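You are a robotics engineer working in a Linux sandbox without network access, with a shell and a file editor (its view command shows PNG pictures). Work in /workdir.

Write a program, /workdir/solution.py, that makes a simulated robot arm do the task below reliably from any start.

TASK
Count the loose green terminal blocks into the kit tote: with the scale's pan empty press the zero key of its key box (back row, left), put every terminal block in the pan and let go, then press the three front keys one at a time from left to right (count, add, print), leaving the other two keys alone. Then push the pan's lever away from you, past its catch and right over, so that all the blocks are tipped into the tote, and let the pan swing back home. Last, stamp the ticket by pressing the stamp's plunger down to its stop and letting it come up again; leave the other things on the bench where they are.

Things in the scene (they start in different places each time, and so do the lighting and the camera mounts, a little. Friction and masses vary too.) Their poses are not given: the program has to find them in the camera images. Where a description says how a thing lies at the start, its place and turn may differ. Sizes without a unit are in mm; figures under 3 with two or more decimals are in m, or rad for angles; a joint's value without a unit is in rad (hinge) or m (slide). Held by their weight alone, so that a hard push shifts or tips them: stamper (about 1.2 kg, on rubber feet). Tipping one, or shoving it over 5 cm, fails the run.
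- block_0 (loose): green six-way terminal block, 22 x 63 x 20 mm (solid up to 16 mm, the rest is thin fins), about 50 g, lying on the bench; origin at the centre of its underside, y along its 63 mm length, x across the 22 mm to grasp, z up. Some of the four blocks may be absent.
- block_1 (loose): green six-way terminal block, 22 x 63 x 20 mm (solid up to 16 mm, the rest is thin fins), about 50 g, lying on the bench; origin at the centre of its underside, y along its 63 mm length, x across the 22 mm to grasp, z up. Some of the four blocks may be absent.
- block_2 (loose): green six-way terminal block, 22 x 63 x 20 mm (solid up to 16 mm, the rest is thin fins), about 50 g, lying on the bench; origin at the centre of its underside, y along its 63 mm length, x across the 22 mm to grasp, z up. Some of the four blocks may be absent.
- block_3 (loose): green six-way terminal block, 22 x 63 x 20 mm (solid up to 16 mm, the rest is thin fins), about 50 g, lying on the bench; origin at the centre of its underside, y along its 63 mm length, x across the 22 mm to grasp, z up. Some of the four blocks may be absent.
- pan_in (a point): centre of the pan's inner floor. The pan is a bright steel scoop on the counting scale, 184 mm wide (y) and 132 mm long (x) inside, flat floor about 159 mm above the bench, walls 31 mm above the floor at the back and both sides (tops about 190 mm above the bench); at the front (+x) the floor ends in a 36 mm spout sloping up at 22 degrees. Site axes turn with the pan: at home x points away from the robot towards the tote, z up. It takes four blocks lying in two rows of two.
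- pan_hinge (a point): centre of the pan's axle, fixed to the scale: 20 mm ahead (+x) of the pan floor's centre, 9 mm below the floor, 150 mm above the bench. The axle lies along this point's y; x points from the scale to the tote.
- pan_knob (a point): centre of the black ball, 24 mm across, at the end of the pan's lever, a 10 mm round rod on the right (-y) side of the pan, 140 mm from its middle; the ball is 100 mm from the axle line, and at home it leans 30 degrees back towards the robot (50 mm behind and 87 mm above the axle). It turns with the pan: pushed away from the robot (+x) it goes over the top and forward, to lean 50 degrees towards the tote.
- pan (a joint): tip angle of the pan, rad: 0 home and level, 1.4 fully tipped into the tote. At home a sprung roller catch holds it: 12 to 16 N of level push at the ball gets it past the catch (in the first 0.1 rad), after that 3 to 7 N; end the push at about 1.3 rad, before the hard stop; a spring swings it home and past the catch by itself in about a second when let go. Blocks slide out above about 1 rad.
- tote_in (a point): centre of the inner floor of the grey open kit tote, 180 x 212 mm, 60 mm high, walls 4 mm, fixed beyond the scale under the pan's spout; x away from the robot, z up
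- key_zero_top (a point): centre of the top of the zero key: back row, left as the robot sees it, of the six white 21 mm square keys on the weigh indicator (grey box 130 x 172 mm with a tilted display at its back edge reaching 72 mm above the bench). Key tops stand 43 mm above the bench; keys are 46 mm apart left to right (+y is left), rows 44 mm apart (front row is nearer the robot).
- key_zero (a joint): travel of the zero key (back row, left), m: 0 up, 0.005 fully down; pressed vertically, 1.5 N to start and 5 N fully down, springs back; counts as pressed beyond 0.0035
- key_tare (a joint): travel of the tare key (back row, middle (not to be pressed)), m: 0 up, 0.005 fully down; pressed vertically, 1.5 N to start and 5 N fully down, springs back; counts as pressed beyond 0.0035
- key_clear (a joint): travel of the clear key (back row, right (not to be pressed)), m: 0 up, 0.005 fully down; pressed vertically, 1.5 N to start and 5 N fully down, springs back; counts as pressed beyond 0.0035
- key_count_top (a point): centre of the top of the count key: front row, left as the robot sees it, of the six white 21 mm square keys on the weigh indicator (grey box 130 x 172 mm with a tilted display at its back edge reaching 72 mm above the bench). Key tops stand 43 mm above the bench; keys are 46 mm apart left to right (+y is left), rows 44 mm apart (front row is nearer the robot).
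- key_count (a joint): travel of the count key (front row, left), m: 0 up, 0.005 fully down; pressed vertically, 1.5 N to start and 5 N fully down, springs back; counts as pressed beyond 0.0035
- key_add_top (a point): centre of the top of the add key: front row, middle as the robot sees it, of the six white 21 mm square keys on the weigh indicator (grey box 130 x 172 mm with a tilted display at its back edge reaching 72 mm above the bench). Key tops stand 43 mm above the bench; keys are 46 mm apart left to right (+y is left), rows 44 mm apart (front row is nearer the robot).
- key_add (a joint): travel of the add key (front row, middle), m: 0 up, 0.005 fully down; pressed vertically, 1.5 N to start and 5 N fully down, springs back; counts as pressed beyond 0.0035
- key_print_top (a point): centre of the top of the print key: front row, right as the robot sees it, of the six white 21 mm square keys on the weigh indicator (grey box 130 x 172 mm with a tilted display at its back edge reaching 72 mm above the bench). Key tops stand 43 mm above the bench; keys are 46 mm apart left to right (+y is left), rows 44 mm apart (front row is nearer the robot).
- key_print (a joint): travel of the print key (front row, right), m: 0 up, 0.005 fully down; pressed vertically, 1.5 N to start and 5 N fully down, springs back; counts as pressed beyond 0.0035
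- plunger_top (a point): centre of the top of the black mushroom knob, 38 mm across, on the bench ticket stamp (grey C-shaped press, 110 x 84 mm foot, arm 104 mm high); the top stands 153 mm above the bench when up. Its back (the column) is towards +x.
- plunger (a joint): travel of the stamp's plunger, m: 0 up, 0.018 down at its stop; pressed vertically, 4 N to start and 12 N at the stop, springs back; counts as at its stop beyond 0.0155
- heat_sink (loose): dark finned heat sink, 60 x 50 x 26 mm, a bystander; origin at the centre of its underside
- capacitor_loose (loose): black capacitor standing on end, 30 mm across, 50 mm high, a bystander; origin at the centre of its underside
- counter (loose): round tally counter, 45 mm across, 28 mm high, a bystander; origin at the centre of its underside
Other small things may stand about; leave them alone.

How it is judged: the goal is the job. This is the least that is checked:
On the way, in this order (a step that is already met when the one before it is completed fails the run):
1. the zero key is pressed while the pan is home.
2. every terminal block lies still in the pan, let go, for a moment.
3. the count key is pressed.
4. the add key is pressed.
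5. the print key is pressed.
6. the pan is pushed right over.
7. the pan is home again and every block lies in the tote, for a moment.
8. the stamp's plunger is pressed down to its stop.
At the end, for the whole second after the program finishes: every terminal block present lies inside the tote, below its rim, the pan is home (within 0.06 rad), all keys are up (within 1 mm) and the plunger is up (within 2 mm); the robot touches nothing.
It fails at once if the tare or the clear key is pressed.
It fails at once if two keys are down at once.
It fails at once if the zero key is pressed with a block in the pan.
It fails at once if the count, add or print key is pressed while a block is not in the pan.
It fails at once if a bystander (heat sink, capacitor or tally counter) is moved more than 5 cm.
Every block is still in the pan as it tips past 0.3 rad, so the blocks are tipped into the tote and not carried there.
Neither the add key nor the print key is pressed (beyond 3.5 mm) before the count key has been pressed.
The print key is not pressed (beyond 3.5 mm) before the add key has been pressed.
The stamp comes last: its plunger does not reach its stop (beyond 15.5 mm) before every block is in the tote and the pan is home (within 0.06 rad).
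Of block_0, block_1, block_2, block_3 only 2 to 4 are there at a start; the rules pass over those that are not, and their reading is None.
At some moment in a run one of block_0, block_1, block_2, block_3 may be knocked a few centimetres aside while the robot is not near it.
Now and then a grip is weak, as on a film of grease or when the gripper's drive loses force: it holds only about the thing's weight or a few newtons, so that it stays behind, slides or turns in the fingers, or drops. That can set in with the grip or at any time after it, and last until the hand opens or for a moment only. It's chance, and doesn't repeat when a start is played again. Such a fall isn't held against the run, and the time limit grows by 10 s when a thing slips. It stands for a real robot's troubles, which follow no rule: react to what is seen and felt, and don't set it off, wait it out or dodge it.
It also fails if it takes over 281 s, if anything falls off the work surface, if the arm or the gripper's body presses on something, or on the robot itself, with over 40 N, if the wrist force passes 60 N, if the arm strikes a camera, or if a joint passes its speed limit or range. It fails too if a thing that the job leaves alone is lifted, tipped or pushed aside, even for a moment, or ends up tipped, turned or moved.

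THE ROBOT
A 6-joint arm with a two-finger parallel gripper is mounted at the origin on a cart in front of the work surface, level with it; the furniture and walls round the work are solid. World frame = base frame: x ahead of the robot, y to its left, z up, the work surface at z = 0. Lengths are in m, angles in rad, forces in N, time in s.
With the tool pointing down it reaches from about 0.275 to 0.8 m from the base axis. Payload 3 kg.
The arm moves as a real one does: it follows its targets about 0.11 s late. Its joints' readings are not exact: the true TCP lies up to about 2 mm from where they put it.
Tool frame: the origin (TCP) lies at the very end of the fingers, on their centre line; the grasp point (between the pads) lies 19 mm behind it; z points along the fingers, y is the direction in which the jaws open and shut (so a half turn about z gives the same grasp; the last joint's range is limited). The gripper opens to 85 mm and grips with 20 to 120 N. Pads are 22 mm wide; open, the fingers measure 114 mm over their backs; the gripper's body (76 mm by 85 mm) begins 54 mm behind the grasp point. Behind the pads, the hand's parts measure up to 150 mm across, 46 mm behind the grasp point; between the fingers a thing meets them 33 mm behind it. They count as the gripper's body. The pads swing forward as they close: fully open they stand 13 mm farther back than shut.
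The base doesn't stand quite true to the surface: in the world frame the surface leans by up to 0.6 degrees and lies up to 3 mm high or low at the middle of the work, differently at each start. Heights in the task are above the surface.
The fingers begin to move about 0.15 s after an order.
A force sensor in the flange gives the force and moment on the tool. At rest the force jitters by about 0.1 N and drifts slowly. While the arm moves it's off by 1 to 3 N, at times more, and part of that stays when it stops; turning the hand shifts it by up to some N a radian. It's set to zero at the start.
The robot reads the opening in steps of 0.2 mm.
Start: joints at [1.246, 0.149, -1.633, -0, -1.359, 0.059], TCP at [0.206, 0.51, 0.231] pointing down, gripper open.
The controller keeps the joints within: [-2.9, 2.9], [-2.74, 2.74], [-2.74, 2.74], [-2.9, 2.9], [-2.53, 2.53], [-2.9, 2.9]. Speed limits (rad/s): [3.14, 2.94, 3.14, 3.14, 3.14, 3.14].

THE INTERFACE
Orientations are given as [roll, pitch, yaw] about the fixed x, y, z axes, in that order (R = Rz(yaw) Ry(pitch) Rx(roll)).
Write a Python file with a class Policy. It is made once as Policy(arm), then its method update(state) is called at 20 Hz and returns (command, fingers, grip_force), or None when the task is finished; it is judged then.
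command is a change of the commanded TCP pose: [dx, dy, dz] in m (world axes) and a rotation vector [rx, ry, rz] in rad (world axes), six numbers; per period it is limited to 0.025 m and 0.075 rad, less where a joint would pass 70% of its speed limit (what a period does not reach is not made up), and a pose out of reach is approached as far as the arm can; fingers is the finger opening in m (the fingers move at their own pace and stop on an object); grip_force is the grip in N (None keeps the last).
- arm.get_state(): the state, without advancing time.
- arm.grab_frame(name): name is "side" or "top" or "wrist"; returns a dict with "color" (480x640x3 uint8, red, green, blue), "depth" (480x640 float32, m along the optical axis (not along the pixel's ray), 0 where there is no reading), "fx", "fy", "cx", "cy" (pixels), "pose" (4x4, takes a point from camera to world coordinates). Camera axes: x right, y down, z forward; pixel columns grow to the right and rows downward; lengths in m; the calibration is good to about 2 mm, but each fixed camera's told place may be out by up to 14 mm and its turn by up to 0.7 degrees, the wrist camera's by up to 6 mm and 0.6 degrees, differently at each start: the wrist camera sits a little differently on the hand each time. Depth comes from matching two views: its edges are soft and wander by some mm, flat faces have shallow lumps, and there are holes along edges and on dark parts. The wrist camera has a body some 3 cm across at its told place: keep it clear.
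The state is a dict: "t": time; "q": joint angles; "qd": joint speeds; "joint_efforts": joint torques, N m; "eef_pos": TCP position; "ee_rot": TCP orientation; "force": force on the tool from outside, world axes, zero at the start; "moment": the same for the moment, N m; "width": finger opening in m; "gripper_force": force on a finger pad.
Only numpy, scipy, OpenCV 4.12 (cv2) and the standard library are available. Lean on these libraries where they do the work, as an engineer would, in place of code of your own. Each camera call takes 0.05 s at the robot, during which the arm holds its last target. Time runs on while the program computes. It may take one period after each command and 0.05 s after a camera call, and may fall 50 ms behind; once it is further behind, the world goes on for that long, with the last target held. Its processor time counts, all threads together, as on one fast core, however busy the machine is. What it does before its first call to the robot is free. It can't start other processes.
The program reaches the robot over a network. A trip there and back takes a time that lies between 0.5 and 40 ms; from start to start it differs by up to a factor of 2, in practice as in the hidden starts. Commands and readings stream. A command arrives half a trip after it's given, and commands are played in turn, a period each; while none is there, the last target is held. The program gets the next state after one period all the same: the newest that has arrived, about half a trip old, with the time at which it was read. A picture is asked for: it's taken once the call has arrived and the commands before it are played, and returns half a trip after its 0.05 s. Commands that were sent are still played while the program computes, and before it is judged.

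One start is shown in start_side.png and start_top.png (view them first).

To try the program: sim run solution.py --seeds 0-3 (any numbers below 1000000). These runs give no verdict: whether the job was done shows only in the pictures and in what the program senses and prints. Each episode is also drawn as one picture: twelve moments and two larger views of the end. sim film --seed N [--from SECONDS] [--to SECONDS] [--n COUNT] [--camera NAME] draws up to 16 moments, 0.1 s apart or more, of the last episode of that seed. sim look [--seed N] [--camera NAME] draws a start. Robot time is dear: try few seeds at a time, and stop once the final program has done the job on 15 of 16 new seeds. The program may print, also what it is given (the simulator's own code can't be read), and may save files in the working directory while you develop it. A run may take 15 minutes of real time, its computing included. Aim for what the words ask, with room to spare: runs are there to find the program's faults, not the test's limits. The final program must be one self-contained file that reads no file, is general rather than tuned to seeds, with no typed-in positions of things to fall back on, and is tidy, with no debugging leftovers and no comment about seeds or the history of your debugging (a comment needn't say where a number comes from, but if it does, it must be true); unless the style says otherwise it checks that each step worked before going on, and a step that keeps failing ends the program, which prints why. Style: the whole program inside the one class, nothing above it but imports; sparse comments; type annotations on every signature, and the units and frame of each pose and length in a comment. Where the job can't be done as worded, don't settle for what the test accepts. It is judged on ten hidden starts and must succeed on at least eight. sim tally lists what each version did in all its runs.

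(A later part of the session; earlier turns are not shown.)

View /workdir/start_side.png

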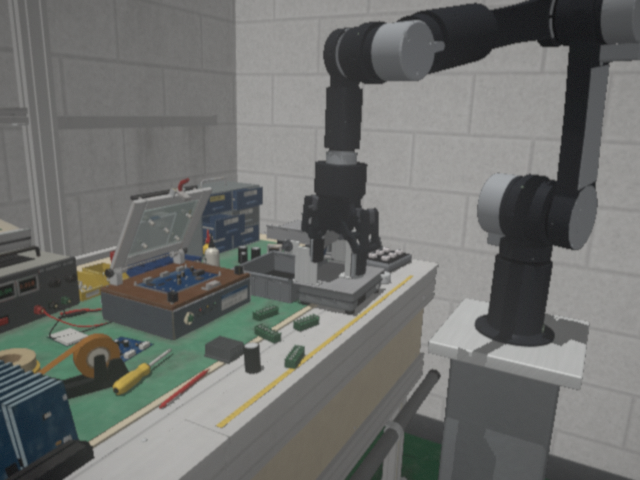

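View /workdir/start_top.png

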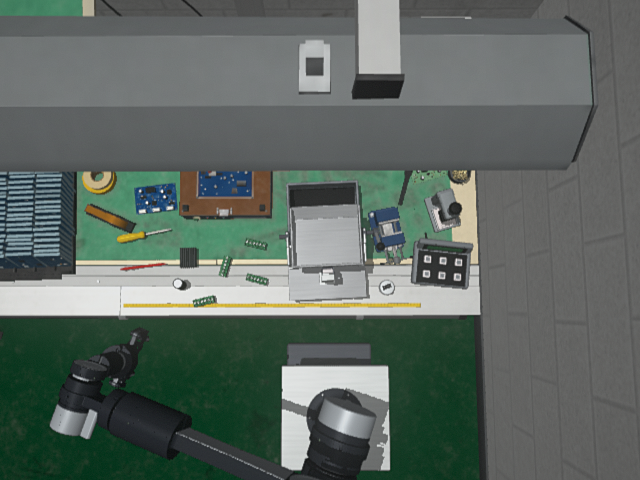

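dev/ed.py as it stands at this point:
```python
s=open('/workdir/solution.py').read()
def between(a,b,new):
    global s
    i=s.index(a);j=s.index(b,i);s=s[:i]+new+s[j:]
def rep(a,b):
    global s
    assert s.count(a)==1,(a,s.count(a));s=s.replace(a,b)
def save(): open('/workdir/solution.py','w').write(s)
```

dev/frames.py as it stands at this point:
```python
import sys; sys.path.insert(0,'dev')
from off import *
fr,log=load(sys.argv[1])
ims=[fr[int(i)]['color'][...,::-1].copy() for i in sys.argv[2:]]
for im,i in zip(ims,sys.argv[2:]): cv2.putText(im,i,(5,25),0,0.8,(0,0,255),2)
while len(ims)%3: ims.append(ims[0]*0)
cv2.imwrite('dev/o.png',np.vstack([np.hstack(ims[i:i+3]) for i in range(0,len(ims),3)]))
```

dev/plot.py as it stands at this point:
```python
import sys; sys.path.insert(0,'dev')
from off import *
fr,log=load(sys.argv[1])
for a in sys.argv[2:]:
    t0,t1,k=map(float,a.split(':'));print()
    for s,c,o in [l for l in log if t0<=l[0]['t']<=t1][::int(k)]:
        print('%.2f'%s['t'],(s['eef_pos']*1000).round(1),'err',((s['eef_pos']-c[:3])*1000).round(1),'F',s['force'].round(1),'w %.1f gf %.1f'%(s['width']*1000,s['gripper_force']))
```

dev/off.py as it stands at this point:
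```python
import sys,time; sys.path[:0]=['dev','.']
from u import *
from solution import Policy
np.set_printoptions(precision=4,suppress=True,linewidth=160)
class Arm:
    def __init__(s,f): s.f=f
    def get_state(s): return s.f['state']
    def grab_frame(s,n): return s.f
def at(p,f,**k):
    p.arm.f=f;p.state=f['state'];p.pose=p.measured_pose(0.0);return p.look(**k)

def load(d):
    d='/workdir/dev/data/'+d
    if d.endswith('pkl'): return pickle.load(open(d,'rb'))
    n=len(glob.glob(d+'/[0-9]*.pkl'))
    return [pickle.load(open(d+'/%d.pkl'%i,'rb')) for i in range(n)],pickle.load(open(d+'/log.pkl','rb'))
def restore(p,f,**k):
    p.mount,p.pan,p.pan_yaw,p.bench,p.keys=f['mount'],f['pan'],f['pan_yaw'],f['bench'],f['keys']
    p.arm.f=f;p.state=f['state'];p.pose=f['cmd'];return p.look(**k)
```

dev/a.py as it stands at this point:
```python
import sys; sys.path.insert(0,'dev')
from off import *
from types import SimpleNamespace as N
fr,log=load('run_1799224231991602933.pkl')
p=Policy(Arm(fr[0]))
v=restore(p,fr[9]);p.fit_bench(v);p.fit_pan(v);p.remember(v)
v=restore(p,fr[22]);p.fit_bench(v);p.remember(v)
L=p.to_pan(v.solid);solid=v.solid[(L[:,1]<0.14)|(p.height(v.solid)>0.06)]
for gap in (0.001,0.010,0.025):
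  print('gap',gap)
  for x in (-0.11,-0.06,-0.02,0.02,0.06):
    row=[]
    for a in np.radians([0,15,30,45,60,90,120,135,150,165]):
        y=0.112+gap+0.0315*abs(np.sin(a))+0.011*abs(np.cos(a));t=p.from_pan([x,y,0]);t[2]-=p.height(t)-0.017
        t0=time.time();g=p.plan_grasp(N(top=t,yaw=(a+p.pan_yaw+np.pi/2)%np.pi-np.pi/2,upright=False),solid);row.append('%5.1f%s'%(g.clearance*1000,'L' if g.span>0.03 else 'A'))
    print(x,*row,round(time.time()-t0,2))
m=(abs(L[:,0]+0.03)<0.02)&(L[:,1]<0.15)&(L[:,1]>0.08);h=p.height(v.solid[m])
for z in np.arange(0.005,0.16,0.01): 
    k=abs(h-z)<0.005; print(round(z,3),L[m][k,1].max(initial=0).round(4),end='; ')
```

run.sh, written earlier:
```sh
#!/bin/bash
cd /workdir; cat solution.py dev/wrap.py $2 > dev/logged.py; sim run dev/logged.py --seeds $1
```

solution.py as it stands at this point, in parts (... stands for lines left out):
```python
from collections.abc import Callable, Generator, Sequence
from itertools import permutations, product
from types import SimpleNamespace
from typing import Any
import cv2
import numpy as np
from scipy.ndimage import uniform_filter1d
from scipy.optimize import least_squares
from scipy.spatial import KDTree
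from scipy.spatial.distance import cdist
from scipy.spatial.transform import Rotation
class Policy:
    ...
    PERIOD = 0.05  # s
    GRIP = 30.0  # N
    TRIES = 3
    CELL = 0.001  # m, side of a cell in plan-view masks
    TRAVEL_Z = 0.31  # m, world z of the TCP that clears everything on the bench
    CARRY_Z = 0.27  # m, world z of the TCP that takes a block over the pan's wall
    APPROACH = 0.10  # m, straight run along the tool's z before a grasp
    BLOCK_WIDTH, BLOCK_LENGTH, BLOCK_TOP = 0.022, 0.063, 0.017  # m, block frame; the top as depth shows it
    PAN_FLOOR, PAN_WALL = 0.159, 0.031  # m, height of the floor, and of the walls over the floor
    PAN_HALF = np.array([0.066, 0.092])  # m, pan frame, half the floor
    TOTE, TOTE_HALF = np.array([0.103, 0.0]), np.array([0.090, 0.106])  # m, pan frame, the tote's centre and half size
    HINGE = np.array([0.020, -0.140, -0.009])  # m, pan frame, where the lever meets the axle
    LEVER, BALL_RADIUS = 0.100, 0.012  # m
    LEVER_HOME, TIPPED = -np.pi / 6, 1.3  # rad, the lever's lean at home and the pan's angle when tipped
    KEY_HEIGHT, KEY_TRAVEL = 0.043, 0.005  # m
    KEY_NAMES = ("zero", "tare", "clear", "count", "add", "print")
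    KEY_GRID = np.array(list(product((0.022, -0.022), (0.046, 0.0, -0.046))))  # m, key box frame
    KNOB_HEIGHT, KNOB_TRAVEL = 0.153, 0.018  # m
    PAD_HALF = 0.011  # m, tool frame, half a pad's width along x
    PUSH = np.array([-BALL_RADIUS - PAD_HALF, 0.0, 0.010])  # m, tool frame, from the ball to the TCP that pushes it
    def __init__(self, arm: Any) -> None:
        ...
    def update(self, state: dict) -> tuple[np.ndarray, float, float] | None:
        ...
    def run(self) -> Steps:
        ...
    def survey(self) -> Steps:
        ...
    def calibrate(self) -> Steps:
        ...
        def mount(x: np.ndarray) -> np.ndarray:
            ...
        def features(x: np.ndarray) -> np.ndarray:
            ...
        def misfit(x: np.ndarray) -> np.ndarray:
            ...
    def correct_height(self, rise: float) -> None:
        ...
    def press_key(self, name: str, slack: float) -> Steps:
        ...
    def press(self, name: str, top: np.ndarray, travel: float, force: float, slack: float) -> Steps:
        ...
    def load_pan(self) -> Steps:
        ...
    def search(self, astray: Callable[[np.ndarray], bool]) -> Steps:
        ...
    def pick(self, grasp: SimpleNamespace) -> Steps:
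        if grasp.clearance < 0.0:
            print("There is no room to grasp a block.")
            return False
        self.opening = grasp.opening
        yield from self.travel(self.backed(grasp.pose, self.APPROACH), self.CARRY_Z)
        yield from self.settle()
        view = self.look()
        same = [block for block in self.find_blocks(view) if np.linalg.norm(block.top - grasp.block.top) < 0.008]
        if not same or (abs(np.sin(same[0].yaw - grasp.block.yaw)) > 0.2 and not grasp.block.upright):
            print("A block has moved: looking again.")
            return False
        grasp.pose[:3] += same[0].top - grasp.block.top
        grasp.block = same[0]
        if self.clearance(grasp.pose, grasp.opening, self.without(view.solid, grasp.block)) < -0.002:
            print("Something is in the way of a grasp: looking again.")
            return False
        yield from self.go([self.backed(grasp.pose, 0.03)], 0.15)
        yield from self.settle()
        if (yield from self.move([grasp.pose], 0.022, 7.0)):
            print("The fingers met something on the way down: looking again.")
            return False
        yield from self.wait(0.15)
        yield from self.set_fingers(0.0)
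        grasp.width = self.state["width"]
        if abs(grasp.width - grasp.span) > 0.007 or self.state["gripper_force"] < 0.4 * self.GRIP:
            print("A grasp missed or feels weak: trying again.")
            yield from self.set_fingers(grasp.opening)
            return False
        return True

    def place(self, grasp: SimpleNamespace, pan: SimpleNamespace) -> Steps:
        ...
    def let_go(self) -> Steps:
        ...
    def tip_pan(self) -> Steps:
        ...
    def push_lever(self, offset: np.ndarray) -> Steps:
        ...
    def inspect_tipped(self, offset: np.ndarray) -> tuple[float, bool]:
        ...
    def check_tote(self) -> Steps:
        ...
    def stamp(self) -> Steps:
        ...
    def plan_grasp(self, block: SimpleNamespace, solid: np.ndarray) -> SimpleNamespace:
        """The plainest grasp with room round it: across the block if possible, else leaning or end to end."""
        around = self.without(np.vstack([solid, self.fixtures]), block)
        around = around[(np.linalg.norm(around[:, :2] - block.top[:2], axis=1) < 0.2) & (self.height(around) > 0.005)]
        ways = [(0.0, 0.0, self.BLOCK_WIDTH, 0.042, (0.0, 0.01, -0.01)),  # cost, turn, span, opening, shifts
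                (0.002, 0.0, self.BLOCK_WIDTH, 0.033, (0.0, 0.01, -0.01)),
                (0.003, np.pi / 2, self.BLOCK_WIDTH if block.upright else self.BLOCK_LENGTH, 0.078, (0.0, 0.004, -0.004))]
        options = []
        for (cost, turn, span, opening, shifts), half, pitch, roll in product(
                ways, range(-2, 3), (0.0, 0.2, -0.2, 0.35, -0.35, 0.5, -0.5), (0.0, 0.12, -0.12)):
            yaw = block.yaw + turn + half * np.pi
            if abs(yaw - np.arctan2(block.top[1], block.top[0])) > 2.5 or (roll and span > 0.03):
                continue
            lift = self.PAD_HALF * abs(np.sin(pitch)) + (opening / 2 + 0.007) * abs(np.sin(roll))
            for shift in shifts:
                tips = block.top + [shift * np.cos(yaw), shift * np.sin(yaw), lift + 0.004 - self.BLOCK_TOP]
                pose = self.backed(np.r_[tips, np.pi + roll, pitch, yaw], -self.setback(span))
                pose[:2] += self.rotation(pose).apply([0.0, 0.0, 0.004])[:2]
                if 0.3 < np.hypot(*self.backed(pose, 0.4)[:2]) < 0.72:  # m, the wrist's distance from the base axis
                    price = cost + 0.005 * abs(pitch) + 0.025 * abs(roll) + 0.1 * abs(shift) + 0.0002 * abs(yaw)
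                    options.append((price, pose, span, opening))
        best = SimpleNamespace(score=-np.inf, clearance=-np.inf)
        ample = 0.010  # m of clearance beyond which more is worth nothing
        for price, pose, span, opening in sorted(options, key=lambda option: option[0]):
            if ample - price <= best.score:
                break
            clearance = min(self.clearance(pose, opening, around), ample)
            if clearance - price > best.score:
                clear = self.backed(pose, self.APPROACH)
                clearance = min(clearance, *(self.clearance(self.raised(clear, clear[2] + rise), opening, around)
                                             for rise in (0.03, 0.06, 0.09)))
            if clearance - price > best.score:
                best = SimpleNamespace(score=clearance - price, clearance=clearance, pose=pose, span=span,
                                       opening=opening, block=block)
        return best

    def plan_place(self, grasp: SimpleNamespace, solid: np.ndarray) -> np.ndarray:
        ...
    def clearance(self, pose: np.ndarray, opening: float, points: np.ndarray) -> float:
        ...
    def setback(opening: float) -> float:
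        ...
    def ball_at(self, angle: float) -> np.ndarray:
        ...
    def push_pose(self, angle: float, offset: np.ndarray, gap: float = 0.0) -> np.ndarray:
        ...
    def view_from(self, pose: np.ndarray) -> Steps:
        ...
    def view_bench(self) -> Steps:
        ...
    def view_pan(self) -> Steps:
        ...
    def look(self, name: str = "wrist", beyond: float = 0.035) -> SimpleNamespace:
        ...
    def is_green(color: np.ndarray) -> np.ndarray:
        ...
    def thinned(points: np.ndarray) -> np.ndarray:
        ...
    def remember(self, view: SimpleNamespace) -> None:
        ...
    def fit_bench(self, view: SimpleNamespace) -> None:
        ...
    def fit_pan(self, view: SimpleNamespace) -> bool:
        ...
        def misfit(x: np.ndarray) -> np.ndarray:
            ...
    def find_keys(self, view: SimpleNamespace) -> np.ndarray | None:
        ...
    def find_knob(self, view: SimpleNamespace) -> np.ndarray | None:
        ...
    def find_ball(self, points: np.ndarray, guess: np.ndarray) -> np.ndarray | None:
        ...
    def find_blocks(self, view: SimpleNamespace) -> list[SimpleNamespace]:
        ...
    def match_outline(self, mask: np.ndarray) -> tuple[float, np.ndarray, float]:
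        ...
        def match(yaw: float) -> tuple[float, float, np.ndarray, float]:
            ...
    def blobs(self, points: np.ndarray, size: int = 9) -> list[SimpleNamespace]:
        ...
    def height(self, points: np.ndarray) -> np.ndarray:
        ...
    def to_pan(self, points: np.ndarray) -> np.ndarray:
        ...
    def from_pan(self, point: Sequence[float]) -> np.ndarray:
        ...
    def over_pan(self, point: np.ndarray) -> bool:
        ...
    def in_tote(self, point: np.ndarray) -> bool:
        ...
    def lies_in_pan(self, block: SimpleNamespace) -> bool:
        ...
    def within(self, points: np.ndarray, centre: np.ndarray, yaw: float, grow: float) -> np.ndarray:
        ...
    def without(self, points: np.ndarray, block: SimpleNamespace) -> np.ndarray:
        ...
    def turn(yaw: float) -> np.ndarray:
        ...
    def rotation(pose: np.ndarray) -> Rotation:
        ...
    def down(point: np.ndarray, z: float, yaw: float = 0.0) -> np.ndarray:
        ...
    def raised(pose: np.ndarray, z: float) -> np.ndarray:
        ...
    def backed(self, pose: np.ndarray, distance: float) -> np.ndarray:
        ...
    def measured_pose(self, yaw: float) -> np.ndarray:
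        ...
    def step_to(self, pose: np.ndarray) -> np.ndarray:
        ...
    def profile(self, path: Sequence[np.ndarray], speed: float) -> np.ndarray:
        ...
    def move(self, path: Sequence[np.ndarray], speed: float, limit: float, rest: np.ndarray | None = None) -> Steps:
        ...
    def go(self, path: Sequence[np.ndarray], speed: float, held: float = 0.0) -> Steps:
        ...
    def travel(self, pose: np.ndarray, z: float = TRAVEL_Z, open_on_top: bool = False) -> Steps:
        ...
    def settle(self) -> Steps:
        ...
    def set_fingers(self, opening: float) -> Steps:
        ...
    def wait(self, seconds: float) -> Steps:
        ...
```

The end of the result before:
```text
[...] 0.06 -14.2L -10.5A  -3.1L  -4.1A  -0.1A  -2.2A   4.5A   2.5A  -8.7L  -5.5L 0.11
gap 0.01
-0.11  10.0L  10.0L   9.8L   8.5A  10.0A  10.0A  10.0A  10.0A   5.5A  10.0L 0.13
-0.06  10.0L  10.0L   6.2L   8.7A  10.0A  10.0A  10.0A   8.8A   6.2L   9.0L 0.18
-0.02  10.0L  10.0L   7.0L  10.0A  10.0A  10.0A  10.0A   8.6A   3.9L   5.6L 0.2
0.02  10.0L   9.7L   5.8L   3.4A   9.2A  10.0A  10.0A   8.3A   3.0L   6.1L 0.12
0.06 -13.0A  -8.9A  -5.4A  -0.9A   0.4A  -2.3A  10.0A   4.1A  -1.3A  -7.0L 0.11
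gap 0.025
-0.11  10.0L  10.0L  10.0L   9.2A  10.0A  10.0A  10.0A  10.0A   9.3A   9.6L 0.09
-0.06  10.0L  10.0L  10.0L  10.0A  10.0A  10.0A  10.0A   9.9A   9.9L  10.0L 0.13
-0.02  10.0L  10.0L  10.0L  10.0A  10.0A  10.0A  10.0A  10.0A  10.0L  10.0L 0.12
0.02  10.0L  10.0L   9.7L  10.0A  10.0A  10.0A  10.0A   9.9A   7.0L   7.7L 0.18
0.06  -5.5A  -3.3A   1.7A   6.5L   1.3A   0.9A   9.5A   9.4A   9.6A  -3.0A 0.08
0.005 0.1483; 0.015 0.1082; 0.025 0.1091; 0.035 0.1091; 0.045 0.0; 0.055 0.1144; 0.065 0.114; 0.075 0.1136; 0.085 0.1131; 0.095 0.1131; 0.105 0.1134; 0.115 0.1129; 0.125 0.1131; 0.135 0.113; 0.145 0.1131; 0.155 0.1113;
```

```bash
cd /workdir; python3 - <<'E'
import sys; sys.path.insert(0,'dev')
from ed import *
rep("0.033, (0.0, 0.01, -0.01)),","0.033, (0.0, 0.01, -0.01, 0.017, -0.017)),")
rep("0.078, (0.0, 0.004, -0.004))]","0.078,\n                 (0.0, 0.004, -0.004, 0.007, -0.007))]")
rep("0.5, -0.5), (0.0, 0.12, -0.12))","0.5, -0.5, 0.62, -0.62), (0.0, 0.12, -0.12))")
rep('''        if grasp.clearance < 0.0:''','''        if grasp.clearance < -self.HAND_MARGIN:''')
rep('''self.without(view.solid, grasp.block)) < -0.002:''','''self.without(view.solid, grasp.block)) < min(
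                grasp.clearance, 0.004) - self.HAND_MARGIN:''')
rep('''        yield from self.go([self.backed(grasp.pose, 0.03)], 0.15)
''','''        yield from self.go([self.backed(grasp.pose, 0.03 if grasp.clearance > 0.005 else 0.08)], 0.15)
''')
rep('''    PUSH =''','''    HAND_MARGIN = 0.004  # m by which the boxes that stand for the hand are too large
    PUSH =''')
save()
E
cat > dev/drop.py <<'E'

_Logged=Policy
class Policy(_Logged):
    """Test only: lets the block fall at chosen points of the carry."""
    def __init__(s,arm):
        super().__init__(arm); s._drops=[0.26,0.15,0.105,0.06]; s._open=0; s._carry=False
    def place(s,g,pan):
        s._carry=True; r=yield from super().place(g,pan); s._carry=False; return r
    def update(s,st):
        r=super().update(st)
        if r is None: return r
        y=s.to_pan(st['eef_pos'])[1]
        if s._carry and s._drops and st['eef_pos'][2]>0.15 and y<s._drops[0]+0.04 and st['width']>0.015 and not s._open:
            s.say('DROP at',s._drops.pop(0),s.to_pan(st['eef_pos'])); s._open=5; s._w=st['width']+0.015; s._carry=False
        if s._open: s._open-=1; return r[0],s._w,r[2]
        return r
E
dev/run.sh 10,15 dev/drop.py
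```

```text
seed 10: ran (149.68 s, 6.02 s of it while the program computed)
  peaks (forces smoothed over 0.04 s; joint_speed as a share of its limit): {'wrist_N': 27.93, 'joint_speed': 0.56}
  printed:
    /workdir/dev/data/r4404460599
    2.6 [f1] bench [[372.0, 290.0, 20.0], [401.0, 236.0, 18.0], [479.0, 415.0, 20.0], [520.0, 321.0, 17.0]]
    4.8 [f2] pan [0.4954 0.0293 0.1595] -0.035 []
    14.5 [f7] mount [ 3.2675 -4.3204 -1.1992] [0.0008 0.0046 0.0012] total 4
    19.9 [f7] zero key depth 4.2 yaw 0.52
    22.8 [f9] pan [0.5004 0.0244 0.1597] -0.035 []
    24.7 [f10] bench [[376.0, 284.0, 20.0], [451.0, 219.0, 19.0], [484.0, 409.0, 20.0], [526.0, 316.0, 18.0]]
    30.1 [f11] pick True [ 0.5242  0.3146  0.0053  3.1416  0.     -0.0945] clr 0.0100 0.042 0.021204
    31.2 [f11] DROP at 0.26 [ 0.0061  0.2693 -0.0033]
    A block slipped out of the fingers: looking for it.
    31.9 [f11] place False [-0.0131  0.2156  0.1041] [ 3.1416  0.     -1.5406] w 0.0054
    35.0 [f12] bench [[376.0, 284.0, 20.0], [384.0, 376.0, 19.0], [452.0, 219.0, 19.0], [484.0, 410.0, 20.0]]
    40.5 [f13] pick True [0.3863 0.3769 0.0052 3.1416 0.     0.1266] clr 0.0100 0.042 0.021204
    42.7 [f13] DROP at 0.15 [-0.0116  0.1857  0.1126]
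    A block slipped out of the fingers: looking for it.
    43.3 [f13] place False [-0.0039  0.0275  0.1245] [3.1416 0.     1.5362] w 0.0054
    46.4 [f14] bench [[376.0, 284.0, 20.0], [424.0, 228.0, 19.0], [460.0, 260.0, 19.0], [484.0, 408.0, 20.0]]
    52.0 [f15] pick True [0.3762 0.2838 0.0065 3.1416 0.     0.464 ] clr 0.0100 0.042 0.021204
    54.2 [f15] DROP at 0.105 [-0.009   0.1439  0.1155]
    A block slipped out of the fingers: looking for it.
    54.8 [f15] place False [-0.0015 -0.0143  0.1276] [3.1416 0.     1.5362] w 0.0054
    57.9 [f16] bench [[424.0, 229.0, 19.0], [461.0, 260.0, 19.0], [484.0, 409.0, 20.0]]
    64.0 [f17] pick True [0.4854 0.4064 0.006  3.1416 0.     1.4643] clr 0.0100 0.042 0.021204
    66.6 [f17] DROP at 0.06 [-0.0077  0.0984  0.1209]
    A block slipped out of the fingers: looking for it.
    67.2 [f17] place False [ 0.0002 -0.0451  0.1299] [3.1416 0.     1.5362] w 0.0054
    70.2 [f18] bench [[424.0, 229.0, 19.0], [461.0, 260.0, 19.0]]
    76.6 [f19] pick True [0.4224 0.2177 0.0058 3.1416 0.     1.3971] clr 0.0096 0.042 0.021204
    83.6 [f20] place True [ 0.036  -0.07    0.0047] [3.1416 0.     1.5362] w 0.0212
    87.5 [f21] pan [0.5002 0.0241 0.1599] -0.035 [[3.0, 25.0, 17.0], [26.0, 23.0, 17.0], [36.0, -58.0, 16.0]]
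    89.5 [f22] bench [[460.0, 260.0, 19.0]]
    94.9 [f23] pick True [ 0.4614  0.259   0.0057  3.1416  0.     -0.8929] clr 0.0100 0.042 0.021204
    102.1 [f24] place True [-0.027  -0.045   0.0047] [ 3.1416  0.     -1.6054] w 0.0212
    106.1 [f25] pan [0.5002 0.0241 0.16  ] -0.032 [[-28.0, -45.0, 17.0], [24.0, 24.0, 17.0], [1.0, 26.0, 17.0], [36.0, -59.0, 16.0]]
    108.2 [f26] bench []
    109.9 [f27] pan [0.5002 0.0242 0.16  ] -0.030 [[-28.0, -45.0, 17.0], [24.0, 24.0, 17.0], [1.0, 26.0, 17.0], [36.0, -59.0, 16.0]]
    115.6 [f27] count key depth 4.9 yaw 0.00
    119.2 [f27] add key depth 4.6 yaw 0.00
    122.8 [f27] print key depth 4.8 yaw 0.00
    126.0 [f28] pan [0.5004 0.0244 0.1601] -0.031 [[-28.0, -46.0, 17.0], [24.0, 23.0, 17.0], [1.0, 26.0, 17.0], [36.0, -59.0, 16.0]]
    126.0 [f28] ball [-0.   0.1 -1.3]
    132.9 [f29] ball [-0.5 -0.8 -0.9]
    132.9 [f29] tipped (np.float64(1.3029600004021287), np.True_)
    135.9 [f30] pan [0.5002 0.0241 0.1598] -0.032 []
    137.2 [f31] tote ok
    146.7 [f32] stamp's plunger depth 17.6 yaw 0.00
    Done: 4 blocks counted into the tote and the ticket stamped.
seed 15: ran (165.32 s, 8.01 s of it while the program computed)
  peaks (forces smoothed over 0.04 s; joint_speed as a share of its limit): {'wrist_N': 22.04, 'joint_speed': 0.56}
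  printed:
    /workdir/dev/data/r4404203965
    2.6 [f1] bench [[375.0, 390.0, 24.0], [377.0, 288.0, 22.0], [451.0, 462.0, 24.0], [480.0, 239.0, 20.0]]
    4.8 [f2] pan [0.5099 0.0536 0.1621] -0.047 []
    14.6 [f7] mount [4.9365 0.8173 0.2531] [ 0.01    0.004  -0.0001] total 4
    21.4 [f7] zero key depth 10.1 yaw 1.31
    24.4 [f9] pan [0.5119 0.0481 0.156 ] -0.045 []
    26.4 [f10] bench [[379.0, 384.0, 17.0], [381.0, 281.0, 16.0], [454.0, 456.0, 17.0], [483.0, 232.0, 15.0]]
    31.9 [f11] pick True [ 0.4556  0.4557  0.0038  3.1416  0.     -0.0111] clr 0.0100 0.042 0.021018
    33.4 [f11] DROP at 0.26 [-0.0368  0.2951  0.0497]
    A block slipped out of the fingers: looking for it.
    34.0 [f11] place False [-0.0124  0.1757  0.1173] [3.1416 0.     1.5262] w 0.0115
    37.1 [f12] bench [[378.0, 383.0, 17.0], [381.0, 281.0, 16.0], [505.0, 296.0, 15.0], [545.0, 192.0, 15.0]]
    43.3 [f13] pick True [0.3784 0.3825 0.0031 3.1416 0.     0.5901] clr 0.0100 0.042 0.021204
    45.4 [f13] DROP at 0.15 [-0.012   0.1873  0.1155]
    A block slipped out of the fingers: looking for it.
    46.0 [f13] place False [-0.0046  0.0402  0.1273] [3.1416 0.     1.5262] w 0.0115
    49.1 [f14] bench [[380.0, 281.0, 16.0], [506.0, 300.0, 15.0], [479.0, 256.0, 15.0], [545.0, 192.0, 15.0]]
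    55.3 [f15] pick True [0.5066 0.2983 0.0028 3.1416 0.     1.3102] clr 0.0091 0.042 0.021018
    57.4 [f15] DROP at 0.105 [-0.0088  0.1381  0.121 ]
    A block slipped out of the fingers: looking for it.
    58.0 [f15] place False [-0.0017 -0.0091  0.131 ] [3.1416 0.     1.5262] w 0.0115
    61.1 [f16] bench [[380.0, 281.0, 16.0], [482.0, 255.0, 15.0], [546.0, 192.0, 15.0]]
    66.4 [f17] pick True [ 0.4823  0.2551  0.0024  3.1416  0.     -0.0065] clr 0.0100 0.042 0.021018
    69.7 [f17] DROP at 0.06 [-0.0064  0.0961  0.1229]
    A block slipped out of the fingers: looking for it.
    70.3 [f17] place False [ 0.0001 -0.0414  0.1333] [3.1416 0.     1.5262] w 0.0115
    73.5 [f18] bench [[380.0, 281.0, 16.0], [546.0, 192.0, 15.0]]
    79.1 [f19] pick True [ 0.3876  0.2837 -0.004   3.1416  0.      0.5117] clr 0.0100 0.078 0.061194
    86.3 [f20] place True [-0.002  -0.03   -0.0015] [ 3.1416  0.     -0.0446] w 0.0610
    89.0 [f21] pan [0.5117 0.0477 0.1562] -0.047 [[-39.0, 31.0, 17.0], [-9.0, -29.0, 16.0], [37.0, 22.0, 22.0]]
    91.0 [f22] bench [[545.0, 193.0, 15.0]]
    98.5 [f23] pick True [ 0.5466  0.1917  0.0028  3.1416 -0.62   -0.9177] clr 0.0007 0.078 0.060822
    105.3 [f24] place True [0.0175 0.031  0.0268] [ 3.1415 -0.6225 -0.0454] w 0.0606
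    108.6 [f25] pan [0.5117 0.0479 0.1562] -0.045 [[-39.0, 31.0, 17.0], [16.0, 33.0, 17.0], [-9.0, -29.0, 16.0], [38.0, 24.0, 22.0]]
    110.8 [f26] bench []
    112.7 [f27] pan [0.5116 0.0477 0.1562] -0.050 [[-39.0, 31.0, 17.0], [16.0, 33.0, 17.0], [-9.0, -29.0, 16.0], [38.0, 25.0, 22.0]]
    118.4 [f27] count key depth 5.1 yaw -0.00
    122.0 [f27] add key depth 4.9 yaw 0.00
    125.6 [f27] print key depth 4.9 yaw 0.00
    128.9 [f28] pan [0.5118 0.0476 0.1562] -0.046 [[-39.0, 32.0, 17.0], [16.0, 33.0, 17.0], [-9.0, -29.0, 16.0], [39.0, 25.0, 22.0]]
    128.9 [f28] ball [ 0.2  1.1 -2.4]
    135.8 [f29] ball [ 0.3 -1.   0.1]
    135.8 [f29] tipped (np.float64(1.3014741261499618), np.True_)
    138.8 [f30] pan [0.5118 0.0478 0.156 ] -0.045 []
    Only 3 of 4 blocks can be told apart in the tote: searching round it.
    154.1 [f38] tote ok
    162.3 [f39] stamp's plunger depth 17.5 yaw 0.00
    Done: 4 blocks counted into the tote and the ticket stamped.
seed 10 drawn, picture: /workdir/pics/film_9_10.png
seed 15 drawn, picture: /workdir/pics/film_9_15.png
2 run
```

```bash
cd /workdir; python3 dev/frames.py r4404203965 14 19 22 23 24 25 29 31 32; python3 dev/plot.py r4404203965 96:99.5:3 103.5:106:3
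```

View /workdir/dev/o.png

```text

96.00 [531.5 211.8  38.5] err [-1.3  2.   3.7] F [-0.1 -2.3  0.7] w 77.9 gf 0.0
96.15 [532.7 210.3  35.8] err [-1.3  2.   3.7] F [-0.4 -1.6  1.8] w 77.9 gf 0.0
96.30 [533.8 208.8  33.1] err [-1.3  2.   3.7] F [ 0.2 -2.4  2.4] w 77.9 gf 0.0
96.45 [535.  207.2  30.4] err [-1.3  2.   3.7] F [-0.  -2.   2.3] w 77.9 gf 0.0
96.60 [536.2 205.7  27.8] err [-1.3  2.   3.7] F [-0.9 -2.9  2.1] w 77.9 gf 0.0
96.75 [537.3 204.2  25.1] err [-1.3  2.   3.7] F [-0.8 -2.6  2.2] w 77.9 gf 0.0
96.90 [538.5 202.7  22.4] err [-1.3  2.   3.7] F [-0.7 -2.3  1.7] w 77.9 gf 0.0
97.05 [539.7 201.2  19.7] err [-1.3  2.   3.7] F [-1.  -2.   1.7] w 77.9 gf 0.0
97.20 [540.8 199.6  17. ] err [-1.3  2.   3.7] F [-1.  -2.7  1.4] w 77.9 gf 0.0
97.35 [542.  198.1  14.3] err [-1.3  2.   3.7] F [-0.1 -2.6  2. ] w 77.9 gf 0.0
97.50 [543.2 196.6  11.6] err [-1.3  2.   3.7] F [-0.2 -2.6  1.4] w 77.9 gf 0.0
97.65 [544.3 195.1   9. ] err [-1.3  2.   3.7] F [ 0.3 -2.4  1.9] w 77.9 gf 0.0
97.80 [545.5 193.5   6.3] err [-1.1  1.7  3.2] F [ 0.2 -2.   1.4] w 77.9 gf 0.0
97.95 [546.5 192.2   3.9] err [-0.2  0.5  1. ] F [-0.6 -2.6  1.9] w 77.9 gf 0.0
98.10 [546.7 191.8   3.3] err [0.  0.1 0.4] F [-0.6 -2.2  2. ] w 77.9 gf 0.0
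98.25 [546.7 191.8   3.3] err [0.1 0.1 0.4] F [-0.7 -2.4  1.6] w 75.5 gf 0.0
98.40 [547.  191.8   3.6] err [0.4 0.1 0.7] F [-3.3 -0.9 12.1] w 60.8 gf 30.2
98.55 [547.1 191.8   3.6] err [ 0.9 -0.5 -0.4] F [-2.5 -1.6 10.7] w 60.8 gf 30.6
98.70 [547.1 191.8   3.6] err [  5.5  -6.5 -10.9] F [-2.6 -1.2 10.6] w 60.8 gf 30.6
98.85 [544.4 192.6   7.7] err [ 11.9 -17.6 -27.7] F [-0.  -2.8 -0.1] w 60.6 gf 32.5
99.00 [533.8 202.7  27.6] err [ 11.9 -21.2 -32.2] F [-0.1 -1.9  0.8] w 60.6 gf 32.5
99.15 [522.2 216.4  51.8] err [  7.8 -17.4 -34. ] F [ 0.1 -2.7  1.8] w 60.6 gf 32.5
99.30 [514.2 227.9  77.4] err [  2.8 -10.  -36.8] F [-0.4 -2.3  0.7] w 60.6 gf 32.5
99.45 [510.3 233.3 105.2] err [ -1.   -4.5 -39.1] F [-1.1 -1.7  0.5] w 60.6 gf 32.5

103.54 [529.1  72.8 230.1] err [-1.2 -4.  24.7] F [ 0.1 -1.2  1.4] w 60.6 gf 32.6
103.69 [529.4  73.1 211.4] err [-0.8 -3.8  9.2] F [ 0.1 -1.4  1.2] w 60.6 gf 32.6
103.84 [529.9  74.6 203.9] err [-0.4 -2.2  1.7] F [-0.1 -1.5  0.9] w 60.6 gf 32.6
103.99 [530.3  76.3 203.5] err [ 0.1 -0.6  3.3] F [-0.2 -1.3  0.8] w 60.6 gf 32.6
104.14 [530.6  77.1 202.2] err [0.4 0.2 4.9] F [-0.3 -2.3  1.5] w 60.6 gf 32.6
104.29 [530.3  77.1 198.4] err [0.  0.3 4.1] F [-0.1 -2.   2. ] w 60.6 gf 32.6
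104.44 [530.3  77.2 195.2] err [0.  0.4 4. ] F [ 0.1 -1.7  1.7] w 60.6 gf 32.6
104.59 [530.3  77.3 192.3] err [0.  0.5 4. ] F [ 0.3 -1.5  0.8] w 60.6 gf 32.6
104.74 [530.3  77.5 189.3] err [0.  0.6 4. ] F [-0.  -1.3  1.6] w 60.6 gf 32.6
104.89 [530.3  77.6 186.3] err [0.  0.7 4. ] F [ 0.  -1.4  1.2] w 60.6 gf 32.6
105.04 [530.3  77.7 183.4] err [0.1 0.9 4.1] F [-0.9 -2.1  4.6] w 60.6 gf 32.9
105.19 [531.5  78.1 182.6] err [ 0.8  0.3 -0.3] F [-1.5 -3.1 10.5] w 60.6 gf 33.5
105.34 [531.5  78.1 182.6] err [ 0.8  0.3 -0.3] F [-2.  -3.2 10.8] w 60.6 gf 33.5
105.49 [531.4  78.1 182.4] err [ 0.6  0.2 -0.5] F [-0.4 -1.8  1.6] w 63.1 gf 0.0
105.64 [531.4  78.1 182.5] err [ 0.7  0.2 -0.5] F [ 0.4 -1.4  1.9] w 72.5 gf 0.0
105.79 [531.2  77.9 182.3] err [ 5.7 -0.2 -7.9] F [ 0.6 -1.7  1. ] w 72.7 gf 0.0
105.94 [527.2  77.1 187. ] err [ 13.9  -1.5 -20.3] F [ 0.5 -1.8  1.1] w 72.7 gf 0.0
```

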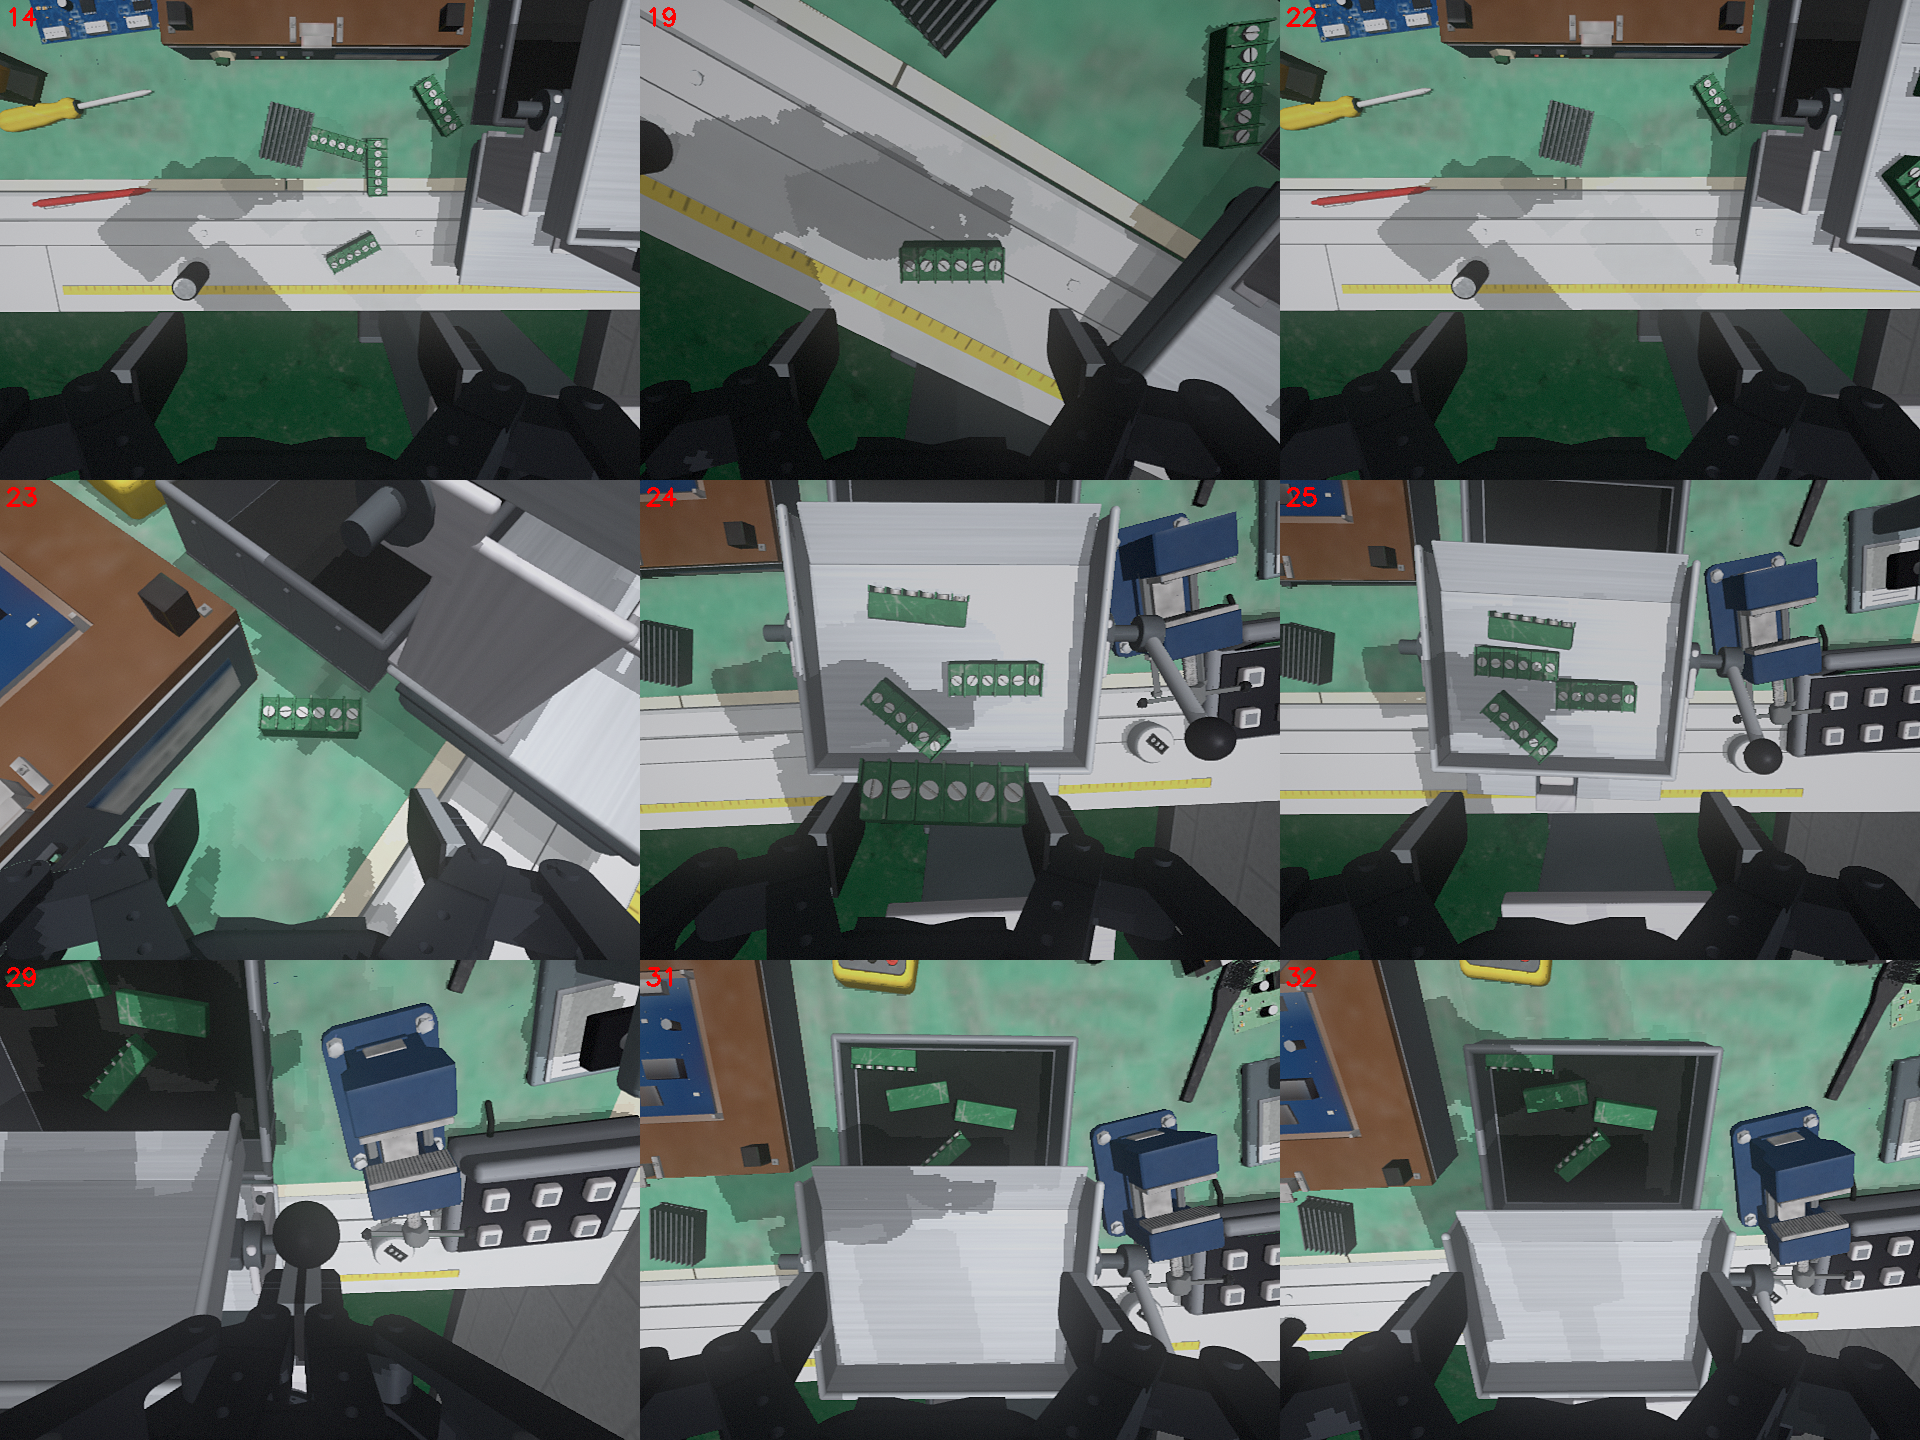

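```bash
cd /workdir; cat > dev/a.py <<'E'
import sys; sys.path.insert(0,'dev')
from off import *
fr,log=load('r4404203965')
p=Policy(Arm(fr[0]))
for i in (9,10,12,14,16,18):
    v=restore(p,fr[i]);p.fit_bench(v)
    if i==9: p.fit_pan(v)
    v.blocks=[b for b in p.find_blocks(v) if not p.over_pan(b.top)];p.remember(v)
    b=np.array([0.38,0.281]);F=p.fixtures;print(i,(np.linalg.norm(F[:,:2]-b,axis=1)<0.1).sum(),F[np.linalg.norm(F[:,:2]-b,axis=1)<0.1][:8].tolist())
b=v.blocks[0];print(b,p.plan_grasp(b,v.solid))
A=p.without(v.solid,b);print(A[np.linalg.norm(A[:,:2]-b.top[:2],axis=1)<0.06])
ims=[]
for i in (31,32):
    v=restore(p,fr[i]);print([(p.to_pan(b.top),p.in_tote(b.top)) for b in p.find_blocks(v)])
    c=fr[i]['color'][...,::-1].copy();c[p.is_green(fr[i]['color'])]=(255,0,255);ims.append(np.hstack([c,pair(fr[i],0,0.07)[:,640:]]))
cv2.imwrite('dev/o.png',np.vstack(ims))
E
python3 dev/a.py
```

View /workdir/dev/o.png

```text
9 0 []
10 0 []
12 0 []
14 0 []
16 0 []
18 0 []
namespace(top=array([0.3804, 0.2814, 0.0158]), yaw=np.float64(-1.0591152416366718), upright=False) namespace(score=np.float64(0.006197663782968355), clearance=0.01, pose=array([ 0.3865,  0.2849, -0.0037,  3.1416,  0.    ,  0.5117]), span=0.063, opening=0.078, block=namespace(top=array([0.3804, 0.2814, 0.0158]), yaw=np.float64(-1.0591152416366718), upright=False))
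[[0.352  0.3013 0.0073]
 [0.3571 0.2916 0.0071]
 [0.3722 0.2654 0.0062]
 [0.3773 0.2559 0.0063]]
[(array([ 0.1213, -0.0332, -0.1397]), True), (array([ 0.1398,  0.0365, -0.1387]), True), (array([ 0.1754,  0.0664, -0.1328]), True)]
[(array([ 0.1211, -0.0322, -0.1394]), True), (array([ 0.1395,  0.0363, -0.1384]), True), (array([ 0.1716,  0.068 , -0.1328]), True)]
```

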